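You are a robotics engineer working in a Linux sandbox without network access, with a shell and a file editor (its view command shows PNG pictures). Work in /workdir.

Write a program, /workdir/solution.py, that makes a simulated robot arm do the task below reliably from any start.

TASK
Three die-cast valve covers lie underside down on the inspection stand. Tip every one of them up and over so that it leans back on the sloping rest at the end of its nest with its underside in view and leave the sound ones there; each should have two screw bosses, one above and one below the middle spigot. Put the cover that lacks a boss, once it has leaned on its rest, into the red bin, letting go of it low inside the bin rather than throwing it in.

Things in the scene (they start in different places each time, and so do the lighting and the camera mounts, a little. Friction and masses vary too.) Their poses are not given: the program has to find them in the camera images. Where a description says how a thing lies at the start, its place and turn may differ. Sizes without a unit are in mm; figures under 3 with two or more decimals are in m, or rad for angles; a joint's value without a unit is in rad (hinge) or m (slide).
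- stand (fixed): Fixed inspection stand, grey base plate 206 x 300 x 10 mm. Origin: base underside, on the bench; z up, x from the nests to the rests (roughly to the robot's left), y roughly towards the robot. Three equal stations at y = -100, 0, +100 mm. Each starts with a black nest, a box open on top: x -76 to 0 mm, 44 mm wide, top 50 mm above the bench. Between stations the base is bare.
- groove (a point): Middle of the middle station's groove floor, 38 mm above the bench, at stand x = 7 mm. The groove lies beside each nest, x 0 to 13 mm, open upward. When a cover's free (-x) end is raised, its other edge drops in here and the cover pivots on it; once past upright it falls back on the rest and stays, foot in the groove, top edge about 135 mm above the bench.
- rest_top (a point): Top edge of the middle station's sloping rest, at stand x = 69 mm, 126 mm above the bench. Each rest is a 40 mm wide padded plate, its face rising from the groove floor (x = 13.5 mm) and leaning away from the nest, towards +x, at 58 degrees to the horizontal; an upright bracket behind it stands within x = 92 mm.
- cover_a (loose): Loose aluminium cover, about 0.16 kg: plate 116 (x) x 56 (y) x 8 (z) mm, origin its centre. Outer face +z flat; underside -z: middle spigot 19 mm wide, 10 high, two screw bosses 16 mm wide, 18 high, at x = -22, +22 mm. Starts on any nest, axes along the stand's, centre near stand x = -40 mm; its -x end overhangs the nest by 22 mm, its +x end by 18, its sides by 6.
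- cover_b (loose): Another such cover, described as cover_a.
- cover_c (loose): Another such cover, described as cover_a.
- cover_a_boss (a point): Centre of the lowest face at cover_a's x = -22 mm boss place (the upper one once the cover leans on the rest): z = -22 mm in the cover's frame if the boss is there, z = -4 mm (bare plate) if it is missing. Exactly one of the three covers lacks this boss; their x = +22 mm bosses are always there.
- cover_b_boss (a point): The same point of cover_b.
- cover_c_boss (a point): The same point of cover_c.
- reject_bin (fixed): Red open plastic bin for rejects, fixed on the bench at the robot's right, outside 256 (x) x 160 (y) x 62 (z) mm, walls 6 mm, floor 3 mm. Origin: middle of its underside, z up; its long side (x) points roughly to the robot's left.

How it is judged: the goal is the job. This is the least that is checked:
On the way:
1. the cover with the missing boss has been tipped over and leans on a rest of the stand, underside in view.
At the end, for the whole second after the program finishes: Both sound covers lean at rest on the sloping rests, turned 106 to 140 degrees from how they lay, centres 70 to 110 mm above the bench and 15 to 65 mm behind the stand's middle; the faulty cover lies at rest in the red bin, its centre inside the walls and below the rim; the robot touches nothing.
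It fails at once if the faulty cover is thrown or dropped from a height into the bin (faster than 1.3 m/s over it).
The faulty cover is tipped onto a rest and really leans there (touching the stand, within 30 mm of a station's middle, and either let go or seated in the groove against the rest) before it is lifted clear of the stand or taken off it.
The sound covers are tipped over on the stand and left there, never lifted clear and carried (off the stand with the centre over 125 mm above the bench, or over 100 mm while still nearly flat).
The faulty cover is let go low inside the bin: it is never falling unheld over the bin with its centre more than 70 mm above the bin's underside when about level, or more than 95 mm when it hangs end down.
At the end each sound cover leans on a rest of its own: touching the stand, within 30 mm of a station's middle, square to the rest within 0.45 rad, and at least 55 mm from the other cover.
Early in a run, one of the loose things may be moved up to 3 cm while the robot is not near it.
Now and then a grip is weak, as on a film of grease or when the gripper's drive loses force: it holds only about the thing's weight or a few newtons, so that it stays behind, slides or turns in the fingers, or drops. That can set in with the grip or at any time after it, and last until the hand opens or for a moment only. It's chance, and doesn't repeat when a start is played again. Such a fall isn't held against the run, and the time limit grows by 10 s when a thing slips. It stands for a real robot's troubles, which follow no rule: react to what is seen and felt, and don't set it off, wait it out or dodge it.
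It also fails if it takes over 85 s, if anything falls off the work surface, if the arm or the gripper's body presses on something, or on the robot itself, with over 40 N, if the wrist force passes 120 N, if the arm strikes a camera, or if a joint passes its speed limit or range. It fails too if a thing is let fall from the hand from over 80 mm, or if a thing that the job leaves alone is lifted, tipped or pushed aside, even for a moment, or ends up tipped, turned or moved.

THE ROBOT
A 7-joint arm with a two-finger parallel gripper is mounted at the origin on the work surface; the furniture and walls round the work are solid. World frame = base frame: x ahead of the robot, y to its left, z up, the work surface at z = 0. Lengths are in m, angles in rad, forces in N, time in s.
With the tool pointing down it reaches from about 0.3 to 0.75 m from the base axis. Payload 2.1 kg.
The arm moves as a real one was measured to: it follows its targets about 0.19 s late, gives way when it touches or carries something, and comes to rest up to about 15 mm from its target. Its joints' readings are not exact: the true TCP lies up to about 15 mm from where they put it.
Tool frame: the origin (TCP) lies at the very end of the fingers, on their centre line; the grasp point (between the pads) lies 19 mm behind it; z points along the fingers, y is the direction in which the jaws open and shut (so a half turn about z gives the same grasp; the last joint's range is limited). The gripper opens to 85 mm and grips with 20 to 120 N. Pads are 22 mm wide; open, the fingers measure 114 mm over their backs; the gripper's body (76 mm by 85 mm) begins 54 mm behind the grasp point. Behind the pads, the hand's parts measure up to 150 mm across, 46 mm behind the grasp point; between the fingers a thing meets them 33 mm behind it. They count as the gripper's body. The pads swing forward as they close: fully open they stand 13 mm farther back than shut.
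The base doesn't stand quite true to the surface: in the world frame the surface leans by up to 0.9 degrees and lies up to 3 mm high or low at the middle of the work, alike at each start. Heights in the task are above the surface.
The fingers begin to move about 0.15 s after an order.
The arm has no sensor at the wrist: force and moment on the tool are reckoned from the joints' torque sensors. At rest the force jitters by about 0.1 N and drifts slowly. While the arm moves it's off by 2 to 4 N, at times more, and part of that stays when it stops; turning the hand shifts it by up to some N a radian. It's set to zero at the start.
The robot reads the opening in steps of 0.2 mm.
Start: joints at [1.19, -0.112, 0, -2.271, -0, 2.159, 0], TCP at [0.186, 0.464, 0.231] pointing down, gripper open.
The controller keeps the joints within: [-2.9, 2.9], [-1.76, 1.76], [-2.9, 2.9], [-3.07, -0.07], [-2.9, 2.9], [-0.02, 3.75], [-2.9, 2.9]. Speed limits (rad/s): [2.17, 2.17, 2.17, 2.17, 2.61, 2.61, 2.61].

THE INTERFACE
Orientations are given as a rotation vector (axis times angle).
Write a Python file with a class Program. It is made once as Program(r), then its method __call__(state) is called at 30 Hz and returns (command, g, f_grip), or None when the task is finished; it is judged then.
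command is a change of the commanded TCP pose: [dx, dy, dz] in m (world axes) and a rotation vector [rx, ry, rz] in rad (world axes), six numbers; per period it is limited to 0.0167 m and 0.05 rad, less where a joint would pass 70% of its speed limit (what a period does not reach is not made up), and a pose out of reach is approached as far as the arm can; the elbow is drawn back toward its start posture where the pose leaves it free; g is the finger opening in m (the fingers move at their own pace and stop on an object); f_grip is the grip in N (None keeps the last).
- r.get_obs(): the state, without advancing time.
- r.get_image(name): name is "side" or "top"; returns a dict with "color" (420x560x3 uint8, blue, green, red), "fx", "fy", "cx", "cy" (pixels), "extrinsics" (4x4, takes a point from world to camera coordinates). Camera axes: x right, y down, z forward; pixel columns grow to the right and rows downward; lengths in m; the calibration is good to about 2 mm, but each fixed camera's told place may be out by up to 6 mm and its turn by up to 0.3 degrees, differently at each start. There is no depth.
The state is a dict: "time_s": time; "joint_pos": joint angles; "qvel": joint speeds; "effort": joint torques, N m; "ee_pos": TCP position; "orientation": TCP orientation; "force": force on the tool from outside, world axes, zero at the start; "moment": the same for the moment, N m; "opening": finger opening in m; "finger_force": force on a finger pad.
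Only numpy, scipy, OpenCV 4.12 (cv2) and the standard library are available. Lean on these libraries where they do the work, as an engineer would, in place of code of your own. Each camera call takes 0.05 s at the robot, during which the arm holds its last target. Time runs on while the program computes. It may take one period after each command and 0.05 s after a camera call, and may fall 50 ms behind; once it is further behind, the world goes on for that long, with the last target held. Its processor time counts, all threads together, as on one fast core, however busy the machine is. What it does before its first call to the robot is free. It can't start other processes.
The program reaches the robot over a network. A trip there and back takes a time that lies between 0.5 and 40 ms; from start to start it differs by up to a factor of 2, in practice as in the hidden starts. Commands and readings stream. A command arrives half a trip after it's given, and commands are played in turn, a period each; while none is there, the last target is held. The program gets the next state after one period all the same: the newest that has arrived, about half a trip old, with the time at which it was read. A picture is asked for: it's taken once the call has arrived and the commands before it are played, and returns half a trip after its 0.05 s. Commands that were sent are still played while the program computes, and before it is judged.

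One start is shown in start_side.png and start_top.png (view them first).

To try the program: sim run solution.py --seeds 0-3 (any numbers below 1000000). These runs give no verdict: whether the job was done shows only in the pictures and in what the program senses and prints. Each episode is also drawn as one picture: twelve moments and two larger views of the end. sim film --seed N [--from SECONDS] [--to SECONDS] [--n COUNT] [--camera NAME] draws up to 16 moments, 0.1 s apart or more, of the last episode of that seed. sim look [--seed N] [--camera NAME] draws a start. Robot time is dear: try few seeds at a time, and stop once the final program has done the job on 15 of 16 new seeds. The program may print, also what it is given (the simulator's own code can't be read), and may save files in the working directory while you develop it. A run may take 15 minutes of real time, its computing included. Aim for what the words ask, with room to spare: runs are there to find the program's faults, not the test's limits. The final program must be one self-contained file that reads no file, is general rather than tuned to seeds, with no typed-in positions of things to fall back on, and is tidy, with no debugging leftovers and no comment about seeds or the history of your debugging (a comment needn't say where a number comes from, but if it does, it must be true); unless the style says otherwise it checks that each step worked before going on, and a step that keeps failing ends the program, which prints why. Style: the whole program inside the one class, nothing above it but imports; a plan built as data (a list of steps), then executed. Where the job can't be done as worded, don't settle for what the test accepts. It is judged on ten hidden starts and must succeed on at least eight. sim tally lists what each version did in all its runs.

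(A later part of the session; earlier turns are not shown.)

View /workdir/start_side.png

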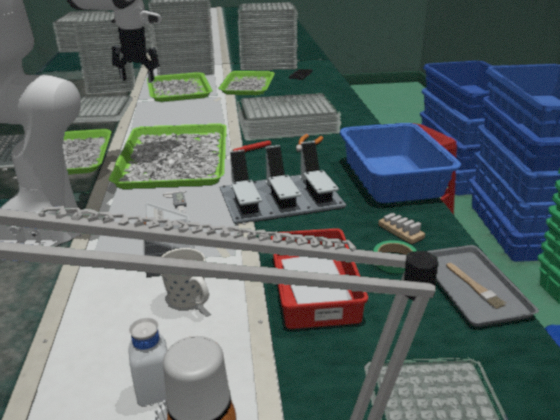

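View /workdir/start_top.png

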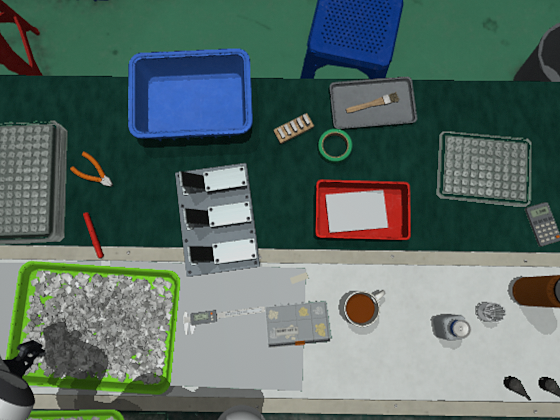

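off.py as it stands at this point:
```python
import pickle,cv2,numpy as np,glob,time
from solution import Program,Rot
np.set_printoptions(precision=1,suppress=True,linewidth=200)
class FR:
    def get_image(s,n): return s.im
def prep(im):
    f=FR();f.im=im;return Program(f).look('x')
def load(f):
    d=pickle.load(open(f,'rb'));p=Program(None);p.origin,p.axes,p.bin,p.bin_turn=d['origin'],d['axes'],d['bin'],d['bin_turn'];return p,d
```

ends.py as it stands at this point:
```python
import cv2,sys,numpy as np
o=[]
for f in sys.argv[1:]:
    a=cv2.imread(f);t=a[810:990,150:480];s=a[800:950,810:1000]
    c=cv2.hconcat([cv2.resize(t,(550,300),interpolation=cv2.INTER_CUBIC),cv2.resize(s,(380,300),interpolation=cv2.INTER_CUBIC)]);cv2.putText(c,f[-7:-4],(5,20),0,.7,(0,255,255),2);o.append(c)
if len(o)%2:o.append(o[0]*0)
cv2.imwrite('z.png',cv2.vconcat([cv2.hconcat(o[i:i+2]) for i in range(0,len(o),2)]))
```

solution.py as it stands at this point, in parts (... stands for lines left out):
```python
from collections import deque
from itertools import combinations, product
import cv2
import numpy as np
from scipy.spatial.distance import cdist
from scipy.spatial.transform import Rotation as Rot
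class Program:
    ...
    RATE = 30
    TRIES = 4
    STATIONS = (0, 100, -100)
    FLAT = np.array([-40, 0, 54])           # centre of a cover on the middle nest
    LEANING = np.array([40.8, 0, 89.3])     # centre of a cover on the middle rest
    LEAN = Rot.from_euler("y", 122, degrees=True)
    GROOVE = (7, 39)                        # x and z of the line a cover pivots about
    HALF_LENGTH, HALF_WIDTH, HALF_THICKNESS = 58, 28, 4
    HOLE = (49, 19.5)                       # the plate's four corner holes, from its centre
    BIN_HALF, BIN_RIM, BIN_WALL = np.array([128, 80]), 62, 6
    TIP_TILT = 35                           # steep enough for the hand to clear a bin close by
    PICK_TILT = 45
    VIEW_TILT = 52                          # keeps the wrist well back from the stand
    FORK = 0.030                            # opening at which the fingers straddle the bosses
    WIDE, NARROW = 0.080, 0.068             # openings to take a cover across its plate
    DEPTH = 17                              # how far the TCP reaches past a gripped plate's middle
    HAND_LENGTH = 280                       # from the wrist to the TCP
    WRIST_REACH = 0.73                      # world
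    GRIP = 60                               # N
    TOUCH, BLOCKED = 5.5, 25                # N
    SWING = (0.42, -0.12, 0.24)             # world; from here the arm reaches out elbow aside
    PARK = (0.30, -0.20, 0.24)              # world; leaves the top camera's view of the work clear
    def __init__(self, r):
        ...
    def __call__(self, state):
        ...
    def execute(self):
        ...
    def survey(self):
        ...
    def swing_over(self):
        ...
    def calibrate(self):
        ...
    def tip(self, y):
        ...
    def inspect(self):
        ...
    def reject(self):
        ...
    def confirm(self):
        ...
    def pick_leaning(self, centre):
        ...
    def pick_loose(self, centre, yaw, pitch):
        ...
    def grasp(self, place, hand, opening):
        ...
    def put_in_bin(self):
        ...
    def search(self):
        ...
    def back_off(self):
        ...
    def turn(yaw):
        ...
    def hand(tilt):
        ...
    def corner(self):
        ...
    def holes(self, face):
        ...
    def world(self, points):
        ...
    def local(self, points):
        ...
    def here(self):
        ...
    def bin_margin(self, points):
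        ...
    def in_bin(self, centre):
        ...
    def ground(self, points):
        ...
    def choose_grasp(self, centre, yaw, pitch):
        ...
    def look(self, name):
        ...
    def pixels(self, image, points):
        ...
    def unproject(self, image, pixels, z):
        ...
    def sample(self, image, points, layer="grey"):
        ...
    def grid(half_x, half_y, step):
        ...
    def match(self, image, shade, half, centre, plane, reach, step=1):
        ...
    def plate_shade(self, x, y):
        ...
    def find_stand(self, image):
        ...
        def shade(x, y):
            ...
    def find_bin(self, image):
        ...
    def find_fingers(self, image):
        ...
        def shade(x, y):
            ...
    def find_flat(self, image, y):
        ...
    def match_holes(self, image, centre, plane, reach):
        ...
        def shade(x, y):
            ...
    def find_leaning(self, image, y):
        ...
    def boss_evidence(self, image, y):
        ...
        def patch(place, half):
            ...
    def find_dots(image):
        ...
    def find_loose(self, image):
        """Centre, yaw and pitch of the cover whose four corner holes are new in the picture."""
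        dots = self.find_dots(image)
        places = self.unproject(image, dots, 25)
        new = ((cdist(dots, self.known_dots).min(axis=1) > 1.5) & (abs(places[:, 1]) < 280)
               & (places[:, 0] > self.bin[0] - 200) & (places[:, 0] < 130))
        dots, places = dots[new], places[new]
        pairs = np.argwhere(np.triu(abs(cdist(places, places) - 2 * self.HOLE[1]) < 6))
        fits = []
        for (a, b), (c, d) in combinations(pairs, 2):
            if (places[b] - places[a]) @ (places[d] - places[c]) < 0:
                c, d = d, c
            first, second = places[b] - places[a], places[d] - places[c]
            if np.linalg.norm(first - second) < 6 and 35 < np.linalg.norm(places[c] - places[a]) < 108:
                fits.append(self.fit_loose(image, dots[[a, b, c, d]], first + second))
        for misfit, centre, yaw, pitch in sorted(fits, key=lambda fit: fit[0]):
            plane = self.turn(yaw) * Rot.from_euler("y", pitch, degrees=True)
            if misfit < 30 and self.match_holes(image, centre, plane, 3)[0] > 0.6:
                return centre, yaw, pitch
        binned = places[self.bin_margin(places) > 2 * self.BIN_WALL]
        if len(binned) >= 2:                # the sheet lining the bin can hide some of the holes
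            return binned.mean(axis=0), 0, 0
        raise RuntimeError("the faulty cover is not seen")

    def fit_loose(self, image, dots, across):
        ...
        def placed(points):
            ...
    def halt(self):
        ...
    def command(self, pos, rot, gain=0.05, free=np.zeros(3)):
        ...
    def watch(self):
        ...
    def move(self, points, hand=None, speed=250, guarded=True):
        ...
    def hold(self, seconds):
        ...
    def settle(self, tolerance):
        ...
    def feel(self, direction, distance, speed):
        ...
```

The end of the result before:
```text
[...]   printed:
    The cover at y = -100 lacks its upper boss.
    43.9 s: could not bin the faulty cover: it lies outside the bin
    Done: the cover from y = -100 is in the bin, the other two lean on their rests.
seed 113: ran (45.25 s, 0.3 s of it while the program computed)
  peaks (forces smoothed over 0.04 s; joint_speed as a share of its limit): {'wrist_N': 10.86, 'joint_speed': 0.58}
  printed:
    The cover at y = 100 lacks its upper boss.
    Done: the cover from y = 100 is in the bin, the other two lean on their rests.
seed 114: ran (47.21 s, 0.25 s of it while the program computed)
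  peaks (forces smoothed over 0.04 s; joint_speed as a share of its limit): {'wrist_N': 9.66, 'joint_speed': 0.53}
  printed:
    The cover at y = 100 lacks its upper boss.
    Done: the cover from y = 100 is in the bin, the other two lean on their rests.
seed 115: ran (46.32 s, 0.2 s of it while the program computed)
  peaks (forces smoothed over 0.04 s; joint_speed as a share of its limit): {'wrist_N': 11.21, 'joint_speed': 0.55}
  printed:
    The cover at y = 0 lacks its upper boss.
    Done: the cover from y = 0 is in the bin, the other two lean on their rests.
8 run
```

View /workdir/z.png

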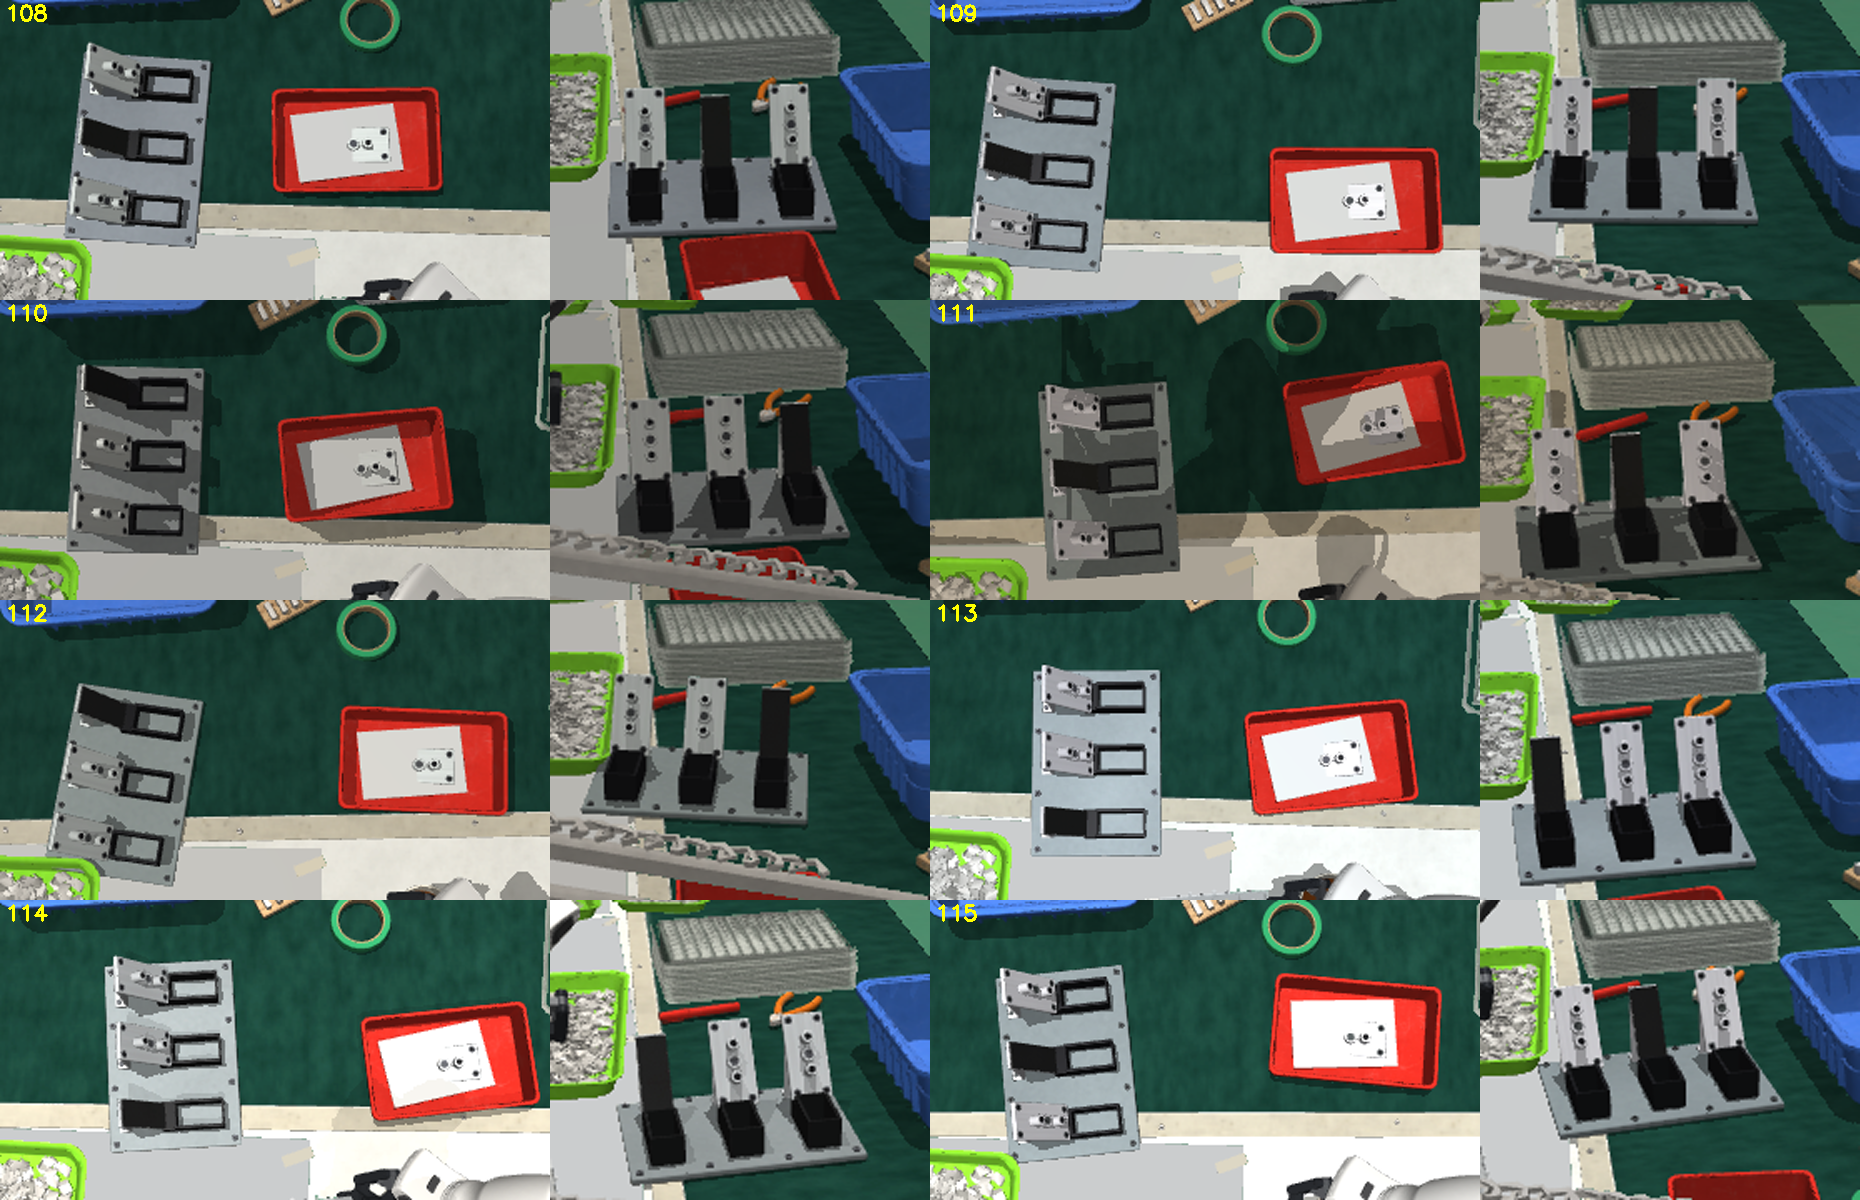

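```bash
cd /workdir; mv d/r*.pkl d/old; cat solution.py devtail.py > dev.py; sim run dev.py --seeds 112; cat > t4.py <<'E'
from off import *
import sys
for f in sys.argv[1:]:
    p,d=load(f);ims=[(m[0],prep(m[1])) for m in d['ims']]
    ks=[i for i,m in enumerate(ims) if m[0]=='side']
    if not ks or d['faulty'] is None: continue
    k=ks[0];print(f)
    dots=p.find_dots(ims[0][1]);p.known_dots=np.vstack([dots[p.unproject(ims[0][1],dots,58)[:,0]<-110],p.find_dots(ims[k-1][1])])
    p.faulty=d['faulty']
    mh=p.match_holes;fl=p.fit_loose
    def w(*a):
        r=mh(*a);print('    ncc',round(r[0],2));return r
    def v(*a):
        r=fl(*a)
        if r[0]<60:print('    fit',r)
        return r
    p.match_holes=w;p.fit_loose=v
    for n,im in ims[k+3:]:
        if n!='top':continue
        try:r=p.find_loose(im);print('  ',r,p.in_bin(r[0]))
        except RuntimeError as e:print('  ',e)
E
python3 t4.py d/r*.pkl
```

```text
seed 112: ran (46.48 s, 0.23 s of it while the program computed)
  peaks (forces smoothed over 0.04 s; joint_speed as a share of its limit): {'wrist_N': 13.12, 'joint_speed': 0.61}
  printed:
    The cover at y = -100 lacks its upper boss.
    44.0 s: could not bin the faulty cover: it lies outside the bin
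    Done: the cover from y = -100 is in the bin, the other two lean on their rests.
    r5443_1462 yaw 81.4 q2min -1.07 q4 -2.94 -1.59
seed 112 drawn, picture: /workdir/pics/film_43_112.png
1 run
d/r5443_1462.pkl
    fit (np.float64(13.566693491723951), array([-546.5,  131.5,   22.3]), np.float64(45.80263440729814), np.int64(-21))
    ncc 0.72
   (array([-546.5,  131.5,   22.3]), np.float64(45.80263440729814), np.int64(-21)) False
    fit (np.float64(16.19459428225263), array([-546. ,  133.5,   22.3]), np.float64(47.4881956190373), np.int64(-21))
    fit (np.float64(42.98305696554575), array([-451.8,  242.7,   51. ]), np.float64(-50.04819474969648), np.int64(60))
    ncc 0.7
   (array([-546. ,  133.5,   22.3]), np.float64(47.4881956190373), np.int64(-21)) False
   (array([-481.5,  -92.2,   25. ]), 0, 0) True
    fit (np.float64(20.87868689315222), array([-514.6,  119.2,   47.8]), np.float64(-55.151082577752646), np.int64(-57))
    fit (np.float64(51.20955798747642), array([-542.9,  142.1,   25.3]), np.float64(28.767775276366393), np.int64(-21))
    ncc 0.53
   (array([-481.5,  -92.2,   25. ]), 0, 0) True
```

```bash
cd /workdir; python3 - <<'E'
from off import *
p,d=load(glob.glob('d/r*.pkl')[0]);im=prep(d['ims'][-4][1]);dots=p.find_dots(im)
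u,v=p.pixels(im,(-500,80,22)).astype(int);c=cv2.resize(im['color'][v-90:v+70,u-110:u+90],None,fx=5,fy=5,interpolation=cv2.INTER_CUBIC)
for q in dots:cv2.circle(c,tuple(((q-(u-110,v-90)+.5)*5).astype(int)),8,(0,255,0))
q=p.pixels(im,(-546.5,131.5,22));cv2.drawMarker(c,tuple(((q-(u-110,v-90)+.5)*5).astype(int)),(255,0,255))
cv2.imwrite('z.png',c)
E
```

View /workdir/z.png

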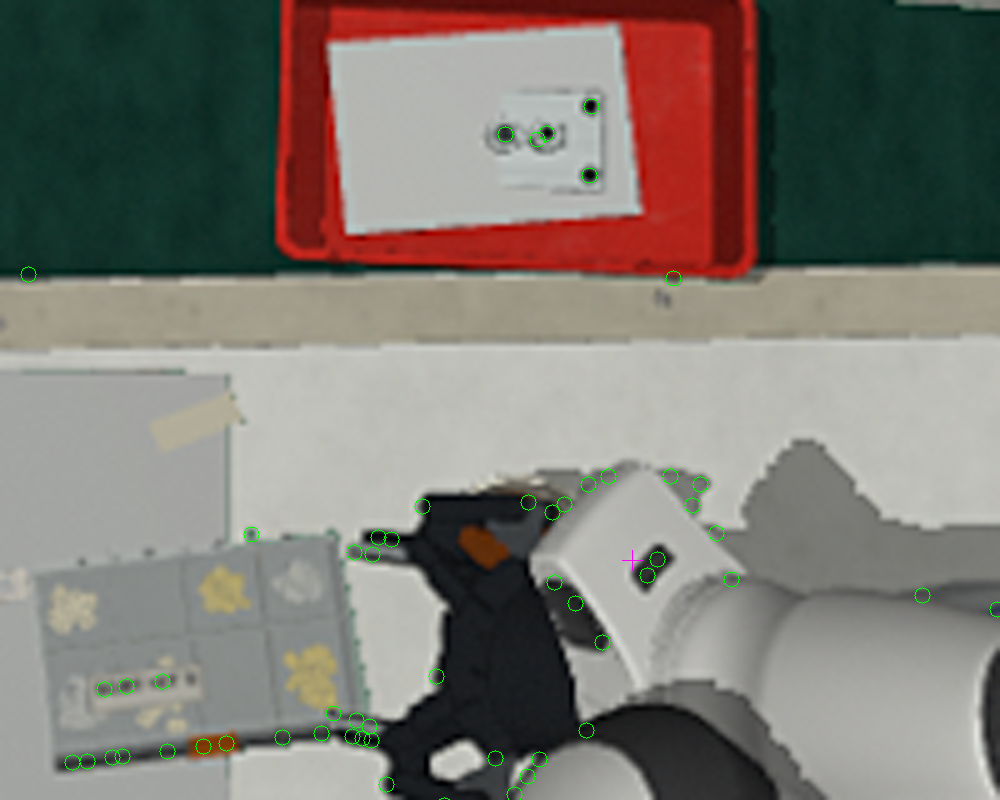

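```bash
cd /workdir; python3 - <<'E'
s=open('solution.py').read()
def rep(a,b):
    global s
    assert s.count(a)==1,a
    s=s.replace(a,b)
rep('''        new = ((cdist(dots, self.known_dots).min(axis=1) > 1.5) & (abs(places[:, 1]) < 280)
               & (places[:, 0] > self.bin[0] - 200) & (places[:, 0] < 130))
        dots, places = dots[new], places[new]
''','''        wrist = self.here() + (self.axes.inv() * self.rot).apply([0, 0, -self.HAND_LENGTH])
        hand = self.pixels(image, np.linspace(self.here(), wrist, 15))
        new = (cdist(dots, self.known_dots).min(axis=1) > 1.5) & (cdist(dots, hand).min(axis=1) > 45)
        new &= (abs(places[:, 1]) < 280) & (places[:, 0] > self.bin[0] - 200) & (places[:, 0] < 130)
        binned = places[new & (self.bin_margin(places) > 2 * self.BIN_WALL)]
        if len(binned) >= 2:
            new &= self.bin_margin(places) > -2 * self.HOLE[0]
        dots, places = dots[new], places[new]
''')
rep('''        binned = places[self.bin_margin(places) > 2 * self.BIN_WALL]
''','')
rep("plane, 3)[0] > 0.6","plane, 3)[0] > 0.7")
rep('corner holes are new in the picture."""','corner holes are new, and not on the hand."""')
open('solution.py','w').write(s)
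s=open('t4.py').read()
s=s.replace("for n,im in ims[k+3:]:","for (n,im),m in list(zip(ims,d['ims']))[k+3:]:\n        p.pos=m[2]['ee_pos'];p.rot=Rot.from_rotvec(m[2]['orientation']);p.offset=m[3]\n        if np.linalg.norm(p.pos-p.PARK)>.06:continue")
open('t4.py','w').write(s)
E
python3 t4.py d/r*.pkl d/old/r*.pkl
cat > dragtail.py <<'E'

_Q=Program
class Program(_Q):
    def calibrate(s):
        yield from super().calibrate()
        yield from s.feel((0,0,-1),40,30)
        h=s.here()
        yield from s.move([h+(0,0,-5),h+(-24,9,-5)],speed=35)
        yield from s.hold(.3)
        yield from s.move([s.here()+(0,0,25)])
E
cat solution.py devtail.py dragtail.py > devd.py; sim run devd.py --seeds 100,101
```

```text
d/r5443_1462.pkl
   (array([-481.5,  -92.2,   25. ]), 0, 0) True
   (array([-481.5,  -92.2,   25. ]), 0, 0) True
   (array([-481.5,  -92.2,   25. ]), 0, 0) True
   (array([-481.5,  -92.2,   25. ]), 0, 0) True
d/old/r5435_552.pkl
   (array([-432.7,  -18.8,   25. ]), 0, 0) True
   (array([-432.7,  -18.8,   25. ]), 0, 0) True
d/old/r5436_553.pkl
d/old/r5545_702.pkl
d/old/r5549_703.pkl
    fit (np.float64(0.3750385532075625), array([ -45.3, -100.7,   55. ]), np.float64(0.36121176518139464), np.int64(0))
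    fit (np.float64(16.257000749961186), array([-28. , -95.4,  47.3]), np.float64(1.318130133940258), np.int64(-48))
    ncc 0.98
   (array([ -45.3, -100.7,   55. ]), np.float64(0.36121176518139464), np.int64(0)) False
   (array([-349. ,  -80.6,   25. ]), 0, 0) True
   (array([-349.2,  -80.7,   25. ]), 0, 0) True
d/old/r5565_1596.pkl
d/old/r5566_1598.pkl
    fit (np.float64(0.5379436817791283), array([-277.6,    5.6,    4. ]), np.float64(-24.20296551723591), np.int64(0))
    ncc 0.97
   (array([-277.6,    5.6,    4. ]), np.float64(-24.20296551723591), np.int64(0)) False
   (array([-499.8,  121.3,   25. ]), 0, 0) True
   (array([-499.8,  121.3,   25. ]), 0, 0) True
d/old/r5691_657.pkl
   (array([-435.2,  -41.3,   25. ]), 0, 0) True
   (array([-435.2,  -41.3,   25. ]), 0, 0) True
d/old/r5698_1327.pkl
    fit (np.float64(0.29864926461667235), array([-46. ,  86.9,  55. ]), np.float64(0.39338584545785693), np.int64(0))
    fit (np.float64(51.57927986852967), array([-16.4,  94. ,  45.4]), np.float64(2.7924996649385605), np.int64(-66))
    fit (np.float64(32.41118670736987), array([-78. ,  98.5,  95.6]), np.float64(2.5673578963524193), np.int64(54))
    ncc 0.98
   (array([-46. ,  86.9,  55. ]), np.float64(0.39338584545785693), np.int64(0)) False
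   (array([-469.5,  -64.1,   25. ]), 0, 0) True
   (array([-469.5,  -64.3,   25. ]), 0, 0) True
d/old/r5717_972.pkl
    fit (np.float64(6.64323813018891), array([-183.4, -172. ,    7. ]), np.float64(15.916662877188543), np.int64(6))
    ncc 0.88
   (array([-183.4, -172. ,    7. ]), np.float64(15.916662877188543), np.int64(6)) False
   (array([-376.9,  -22.6,   25. ]), 0, 0) True
   (array([-376.9,  -22.6,   25. ]), 0, 0) True
seed 100: ran (48.12 s, 0.11 s of it while the program computed)
  peaks (forces smoothed over 0.04 s; joint_speed as a share of its limit): {'wrist_N': 12.19, 'joint_speed': 0.62}
  printed:
    The cover at y = 0 lies off its place, at (-44, -6).
    The cover at y = 100 lacks its upper boss.
    Done: the cover from y = 100 is in the bin, the other two lean on their rests.
    r5710_990 yaw 80.9 q2min -1.11 q4 -2.94 -1.69
seed 101: ran (48.38 s, 0.2 s of it while the program computed)
  peaks (forces smoothed over 0.04 s; joint_speed as a share of its limit): {'wrist_N': 12.41, 'joint_speed': 0.56}
  printed:
    The cover at y = 0 lies off its place, at (-59, 1).
    The cover at y = 0 lacks its upper boss.
    Done: the cover from y = 0 is in the bin, the other two lean on their rests.
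    r5790_759 yaw 92.0 q2min -1.27 q4 -2.90 -1.38
seed 100 drawn, picture: /workdir/pics/film_45_100.png
seed 101 drawn, picture: /workdir/pics/film_45_101.png
2 run
```

```bash
cd /workdir; awk 'length>120' solution.py; sim run solution.py --seeds 200-207 > o1.txt; sim run solution.py --seeds 208-215 > o2.txt; cat o1.txt o2.txt | grep -v 'drawn\|printed' | sed 's/(forces smoothed.*limit)//'; python3 ends.py $(grep -o '/workdir/pics/film.*png' o1.txt); cp z.png z1.png; python3 ends.py $(grep -o '/workdir/pics/film.*png' o2.txt); sim tally
```

View /workdir/z1.png

View /workdir/z.png

```text
seed 200: ran (45.71 s, 0.23 s of it while the program computed)
  peaks : {'wrist_N': 8.87, 'joint_speed': 0.6}
    The cover at y = 100 lacks its upper boss.
    Done: the cover from y = 100 is in the bin, the other two lean on their rests.
seed 201: ran (45.54 s, 0.16 s of it while the program computed)
  peaks : {'wrist_N': 12.48, 'joint_speed': 0.55}
    The cover at y = -100 lacks its upper boss.
    Done: the cover from y = -100 is in the bin, the other two lean on their rests.
seed 202: ran (45.41 s, 0.15 s of it while the program computed)
  peaks : {'wrist_N': 14.32, 'joint_speed': 0.56}
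    The cover at y = 100 lacks its upper boss.
    Done: the cover from y = 100 is in the bin, the other two lean on their rests.
seed 203: ran (44.98 s, 0.12 s of it while the program computed)
  peaks : {'wrist_N': 12.92, 'joint_speed': 0.6}
    The cover at y = 100 lacks its upper boss.
    Done: the cover from y = 100 is in the bin, the other two lean on their rests.
seed 204: ran (45.27 s, 0.14 s of it while the program computed)
  peaks : {'wrist_N': 6.73, 'joint_speed': 0.59}
    The cover at y = -100 lacks its upper boss.
    Done: the cover from y = -100 is in the bin, the other two lean on their rests.
seed 205: ran (44.93 s, 0.16 s of it while the program computed)
  peaks : {'wrist_N': 7.57, 'joint_speed': 0.6}
    The cover at y = -100 lacks its upper boss.
    Done: the cover from y = -100 is in the bin, the other two lean on their rests.
seed 206: ran (45.58 s, 0.37 s of it while the program computed)
  peaks : {'wrist_N': 7.51, 'joint_speed': 0.57}
    The cover at y = 0 lacks its upper boss.
    Done: the cover from y = 0 is in the bin, the other two lean on their rests.
seed 207: ran (45.32 s, 0.24 s of it while the program computed)
  peaks : {'wrist_N': 15.51, 'joint_speed': 0.55}
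    The cover at y = -100 lacks its upper boss.
    Done: the cover from y = -100 is in the bin, the other two lean on their rests.
8 run
seed 208: ran (46.21 s, 0.2 s of it while the program computed)
  peaks : {'wrist_N': 10.87, 'joint_speed': 0.55}
    The cover at y = 0 lacks its upper boss.
    Done: the cover from y = 0 is in the bin, the other two lean on their rests.
seed 209: ran (45.57 s, 0.44 s of it while the program computed)
  peaks : {'wrist_N': 10.91, 'joint_speed': 0.58}
    The cover at y = 0 lacks its upper boss.
    Done: the cover from y = 0 is in the bin, the other two lean on their rests.
seed 210: ran (45.28 s, 0.09 s of it while the program computed)
  peaks : {'wrist_N': 11.25, 'joint_speed': 0.56}
    The cover at y = 0 lacks its upper boss.
    Done: the cover from y = 0 is in the bin, the other two lean on their rests.
seed 211: ran (24.47 s, 0.4 s of it while the program computed)
  peaks : {'wrist_N': 6.88, 'joint_speed': 0.44}
    16.0 s: could not tip the cover at y = 100: no cover is seen on the nest at y = 100
    18.1 s: could not tip the cover at y = 100: no cover is seen on the nest at y = 100
    20.1 s: could not tip the cover at y = 100: no cover is seen on the nest at y = 100
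    22.2 s: could not tip the cover at y = 100: no cover is seen on the nest at y = 100
    Stopped: failed 4 times to tip the cover at y = 100.
seed 212: ran (45.38 s, 0.13 s of it while the program computed)
  peaks : {'wrist_N': 13.41, 'joint_speed': 0.55}
    The cover at y = -100 lacks its upper boss.
    Done: the cover from y = -100 is in the bin, the other two lean on their rests.
seed 213: ran (45.34 s, 0.16 s of it while the program computed)
  peaks : {'wrist_N': 11.45, 'joint_speed': 0.59}
    The cover at y = 100 lacks its upper boss.
    Done: the cover from y = 100 is in the bin, the other two lean on their rests.
seed 214: ran (45.74 s, 0.37 s of it while the program computed)
  peaks : {'wrist_N': 12.27, 'joint_speed': 0.55}
    The cover at y = -100 lacks its upper boss.
    Done: the cover from y = -100 is in the bin, the other two lean on their rests.
seed 215: ran (46.27 s, 0.21 s of it while the program computed)
  peaks : {'wrist_N': 13.92, 'joint_speed': 0.55}
    The cover at y = 0 lacks its upper boss.
    Done: the cover from y = 0 is in the bin, the other two lean on their rests.
8 run
version 1, probe.py: 6 runs, on seeds 0-5; peak wrist force 0 N, highest fall 0 mm, largest shift of a thing to be left alone 0 mm
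version 2, e1.py: 1 runs, on seeds 0; peak wrist force 7 N, highest fall 1 mm, largest shift of a thing to be left alone 0 mm
version 3, dev.py: 3 runs, on seeds 1-3; peak wrist force 19 N, highest fall 6 mm, largest shift of a thing to be left alone 0 mm
version 4, dev.py: 4 runs, on seeds 1-2,4-5; peak wrist force 10 N, highest fall 4 mm, largest shift of a thing to be left alone 0 mm
version 5, devd.py: 4 runs, on seeds 1-4; peak wrist force 31 N, highest fall 64 mm, largest shift of a thing to be left alone 0 mm
version 6, devd.py: 4 runs, on seeds 0,3-5; peak wrist force 14 N, highest fall 37 mm, largest shift of a thing to be left alone 0 mm
version 7, devd.py: 3 runs, on seeds 1-2,4; peak wrist force 22 N, highest fall 62 mm, largest shift of a thing to be left alone 0 mm
version 8, devd.py: 1 runs, on seeds 4; peak wrist force 11 N, highest fall 19 mm, largest shift of a thing to be left alone 0 mm
version 9, solution.py: 16 runs, on seeds 100-115; peak wrist force 14 N, highest fall 6 mm, largest shift of a thing to be left alone 0 mm
version 10, dev.py: 1 runs, on seeds 112; peak wrist force 13 N, highest fall 4 mm, largest shift of a thing to be left alone 0 mm
version 11, devd.py: 2 runs, on seeds 100-101; peak wrist force 12 N, highest fall 6 mm, largest shift of a thing to be left alone 0 mm
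version 12, solution.py as it stands: 16 runs, on seeds 200-215; peak wrist force 16 N, highest fall 6 mm, largest shift of a thing to be left alone 0 mm
```

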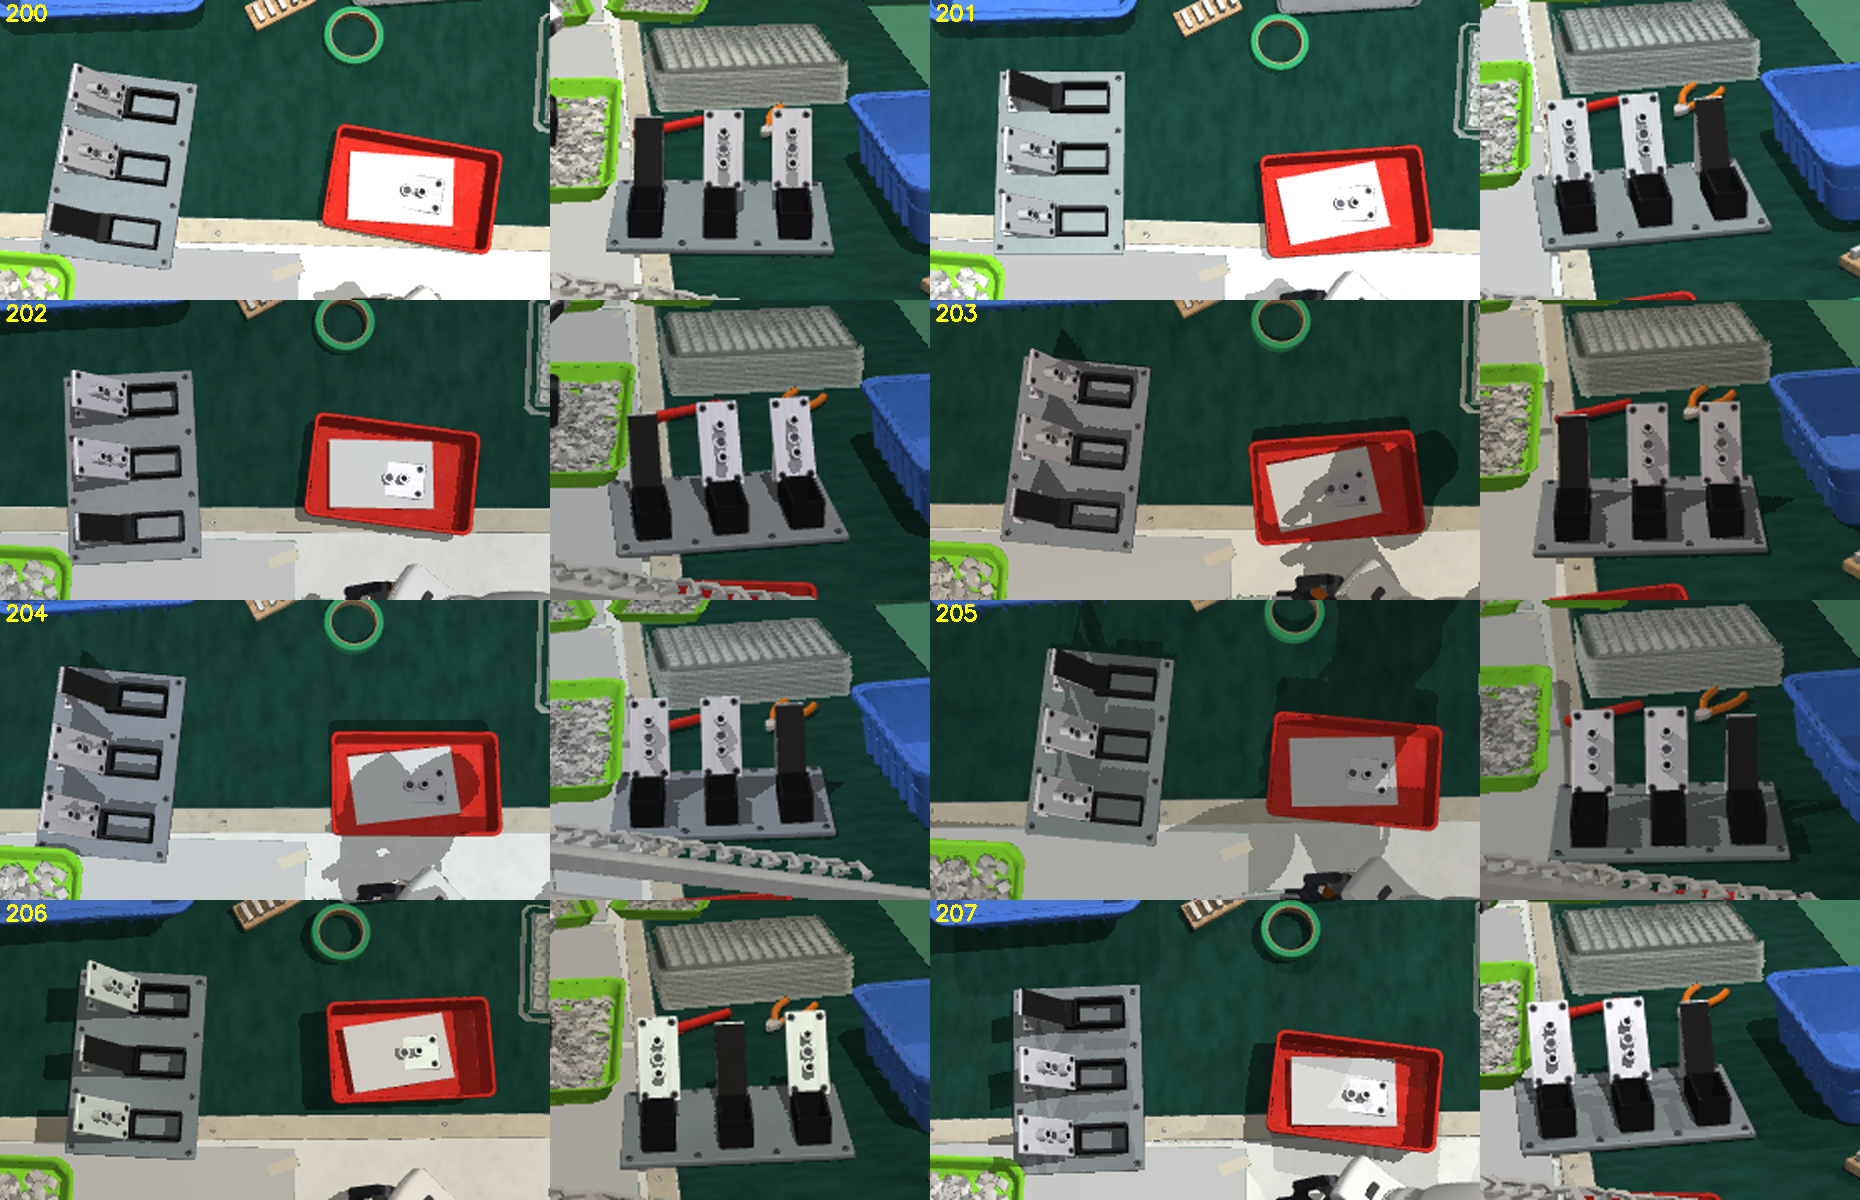

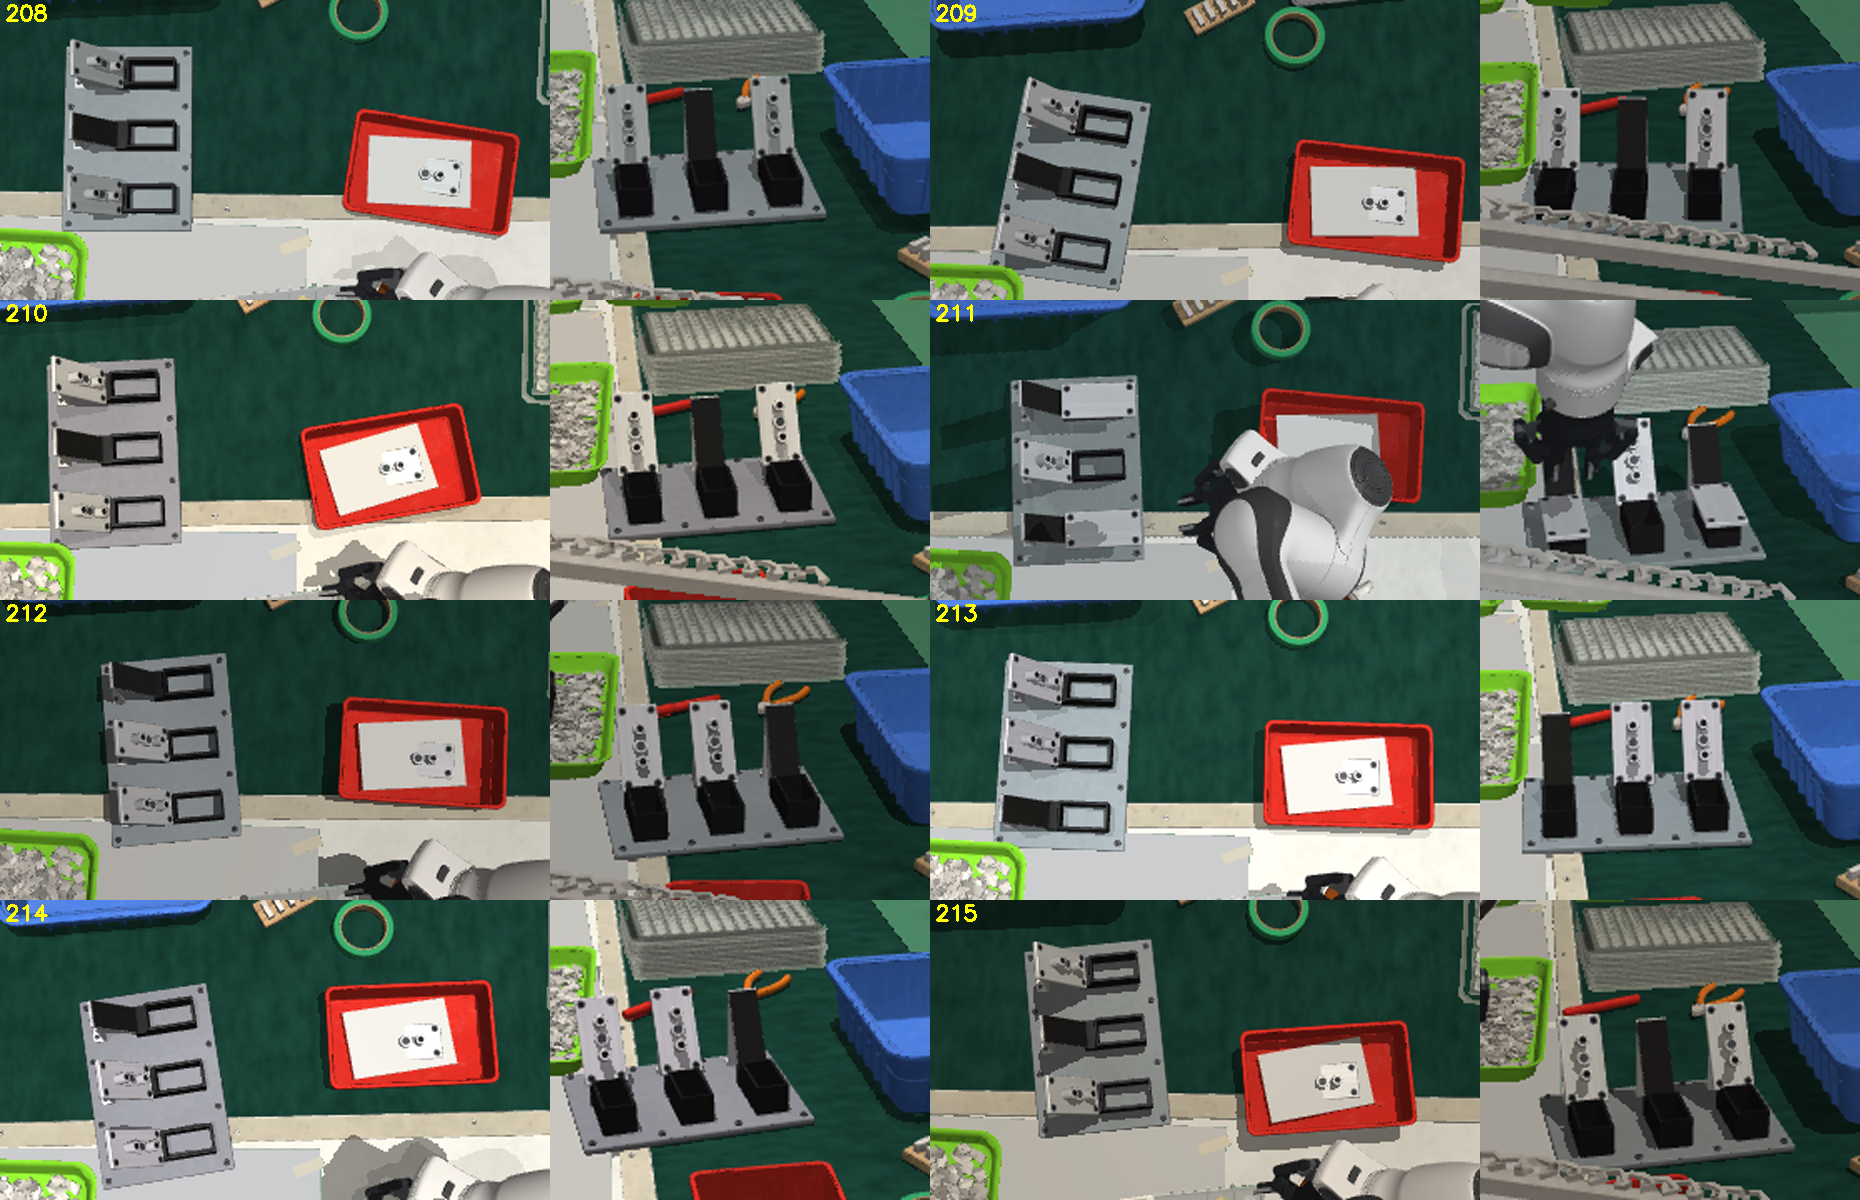

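```bash
cd /workdir; sim film --seed 211 --from 15.9 --to 18.0 --n 2 --camera top | tee o3.txt; python3 -c "
import cv2
a=cv2.imread(open('o3.txt').read().split()[-1]);print(a.shape);a=a[:225,:600] if a.shape[0]<300 else a
cv2.imwrite('z.png',cv2.resize(a,None,fx=1800/a.shape[1],fy=1800/a.shape[1],interpolation=cv2.INTER_CUBIC))"; grep -n "print(\|open(" solution.py
```

View /workdir/z.png

```text
picture: /workdir/pics/part_2_211.png
(450, 1200, 3)
77:                    print(f"{self.state['time_s']:.1f} s: could not {name}: {why}")
80:                print(f"Stopped: failed {self.TRIES} times to {name}.")
82:        print(f"Done: the cover from y = {self.faulty} is in the bin, the other two lean on their rests.")
132:            print(f"The cover at y = {y} lies off its place, at ({x:.0f}, {middle:.0f}).")
164:        print(f"The cover at y = {self.faulty} lacks its upper boss.")
202:            print("The cover has shifted in the fingers: carrying it higher.")
```

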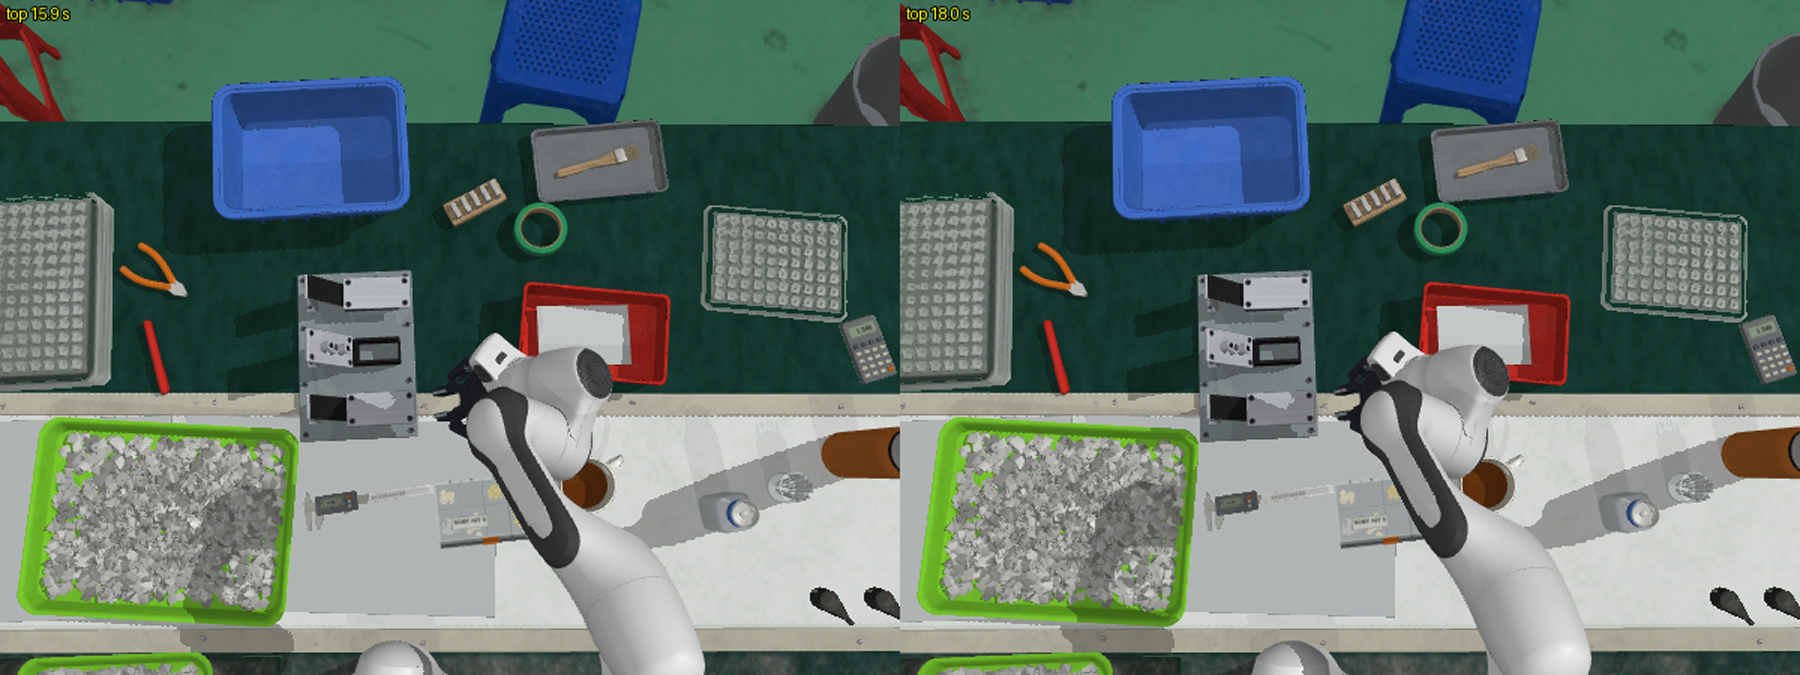

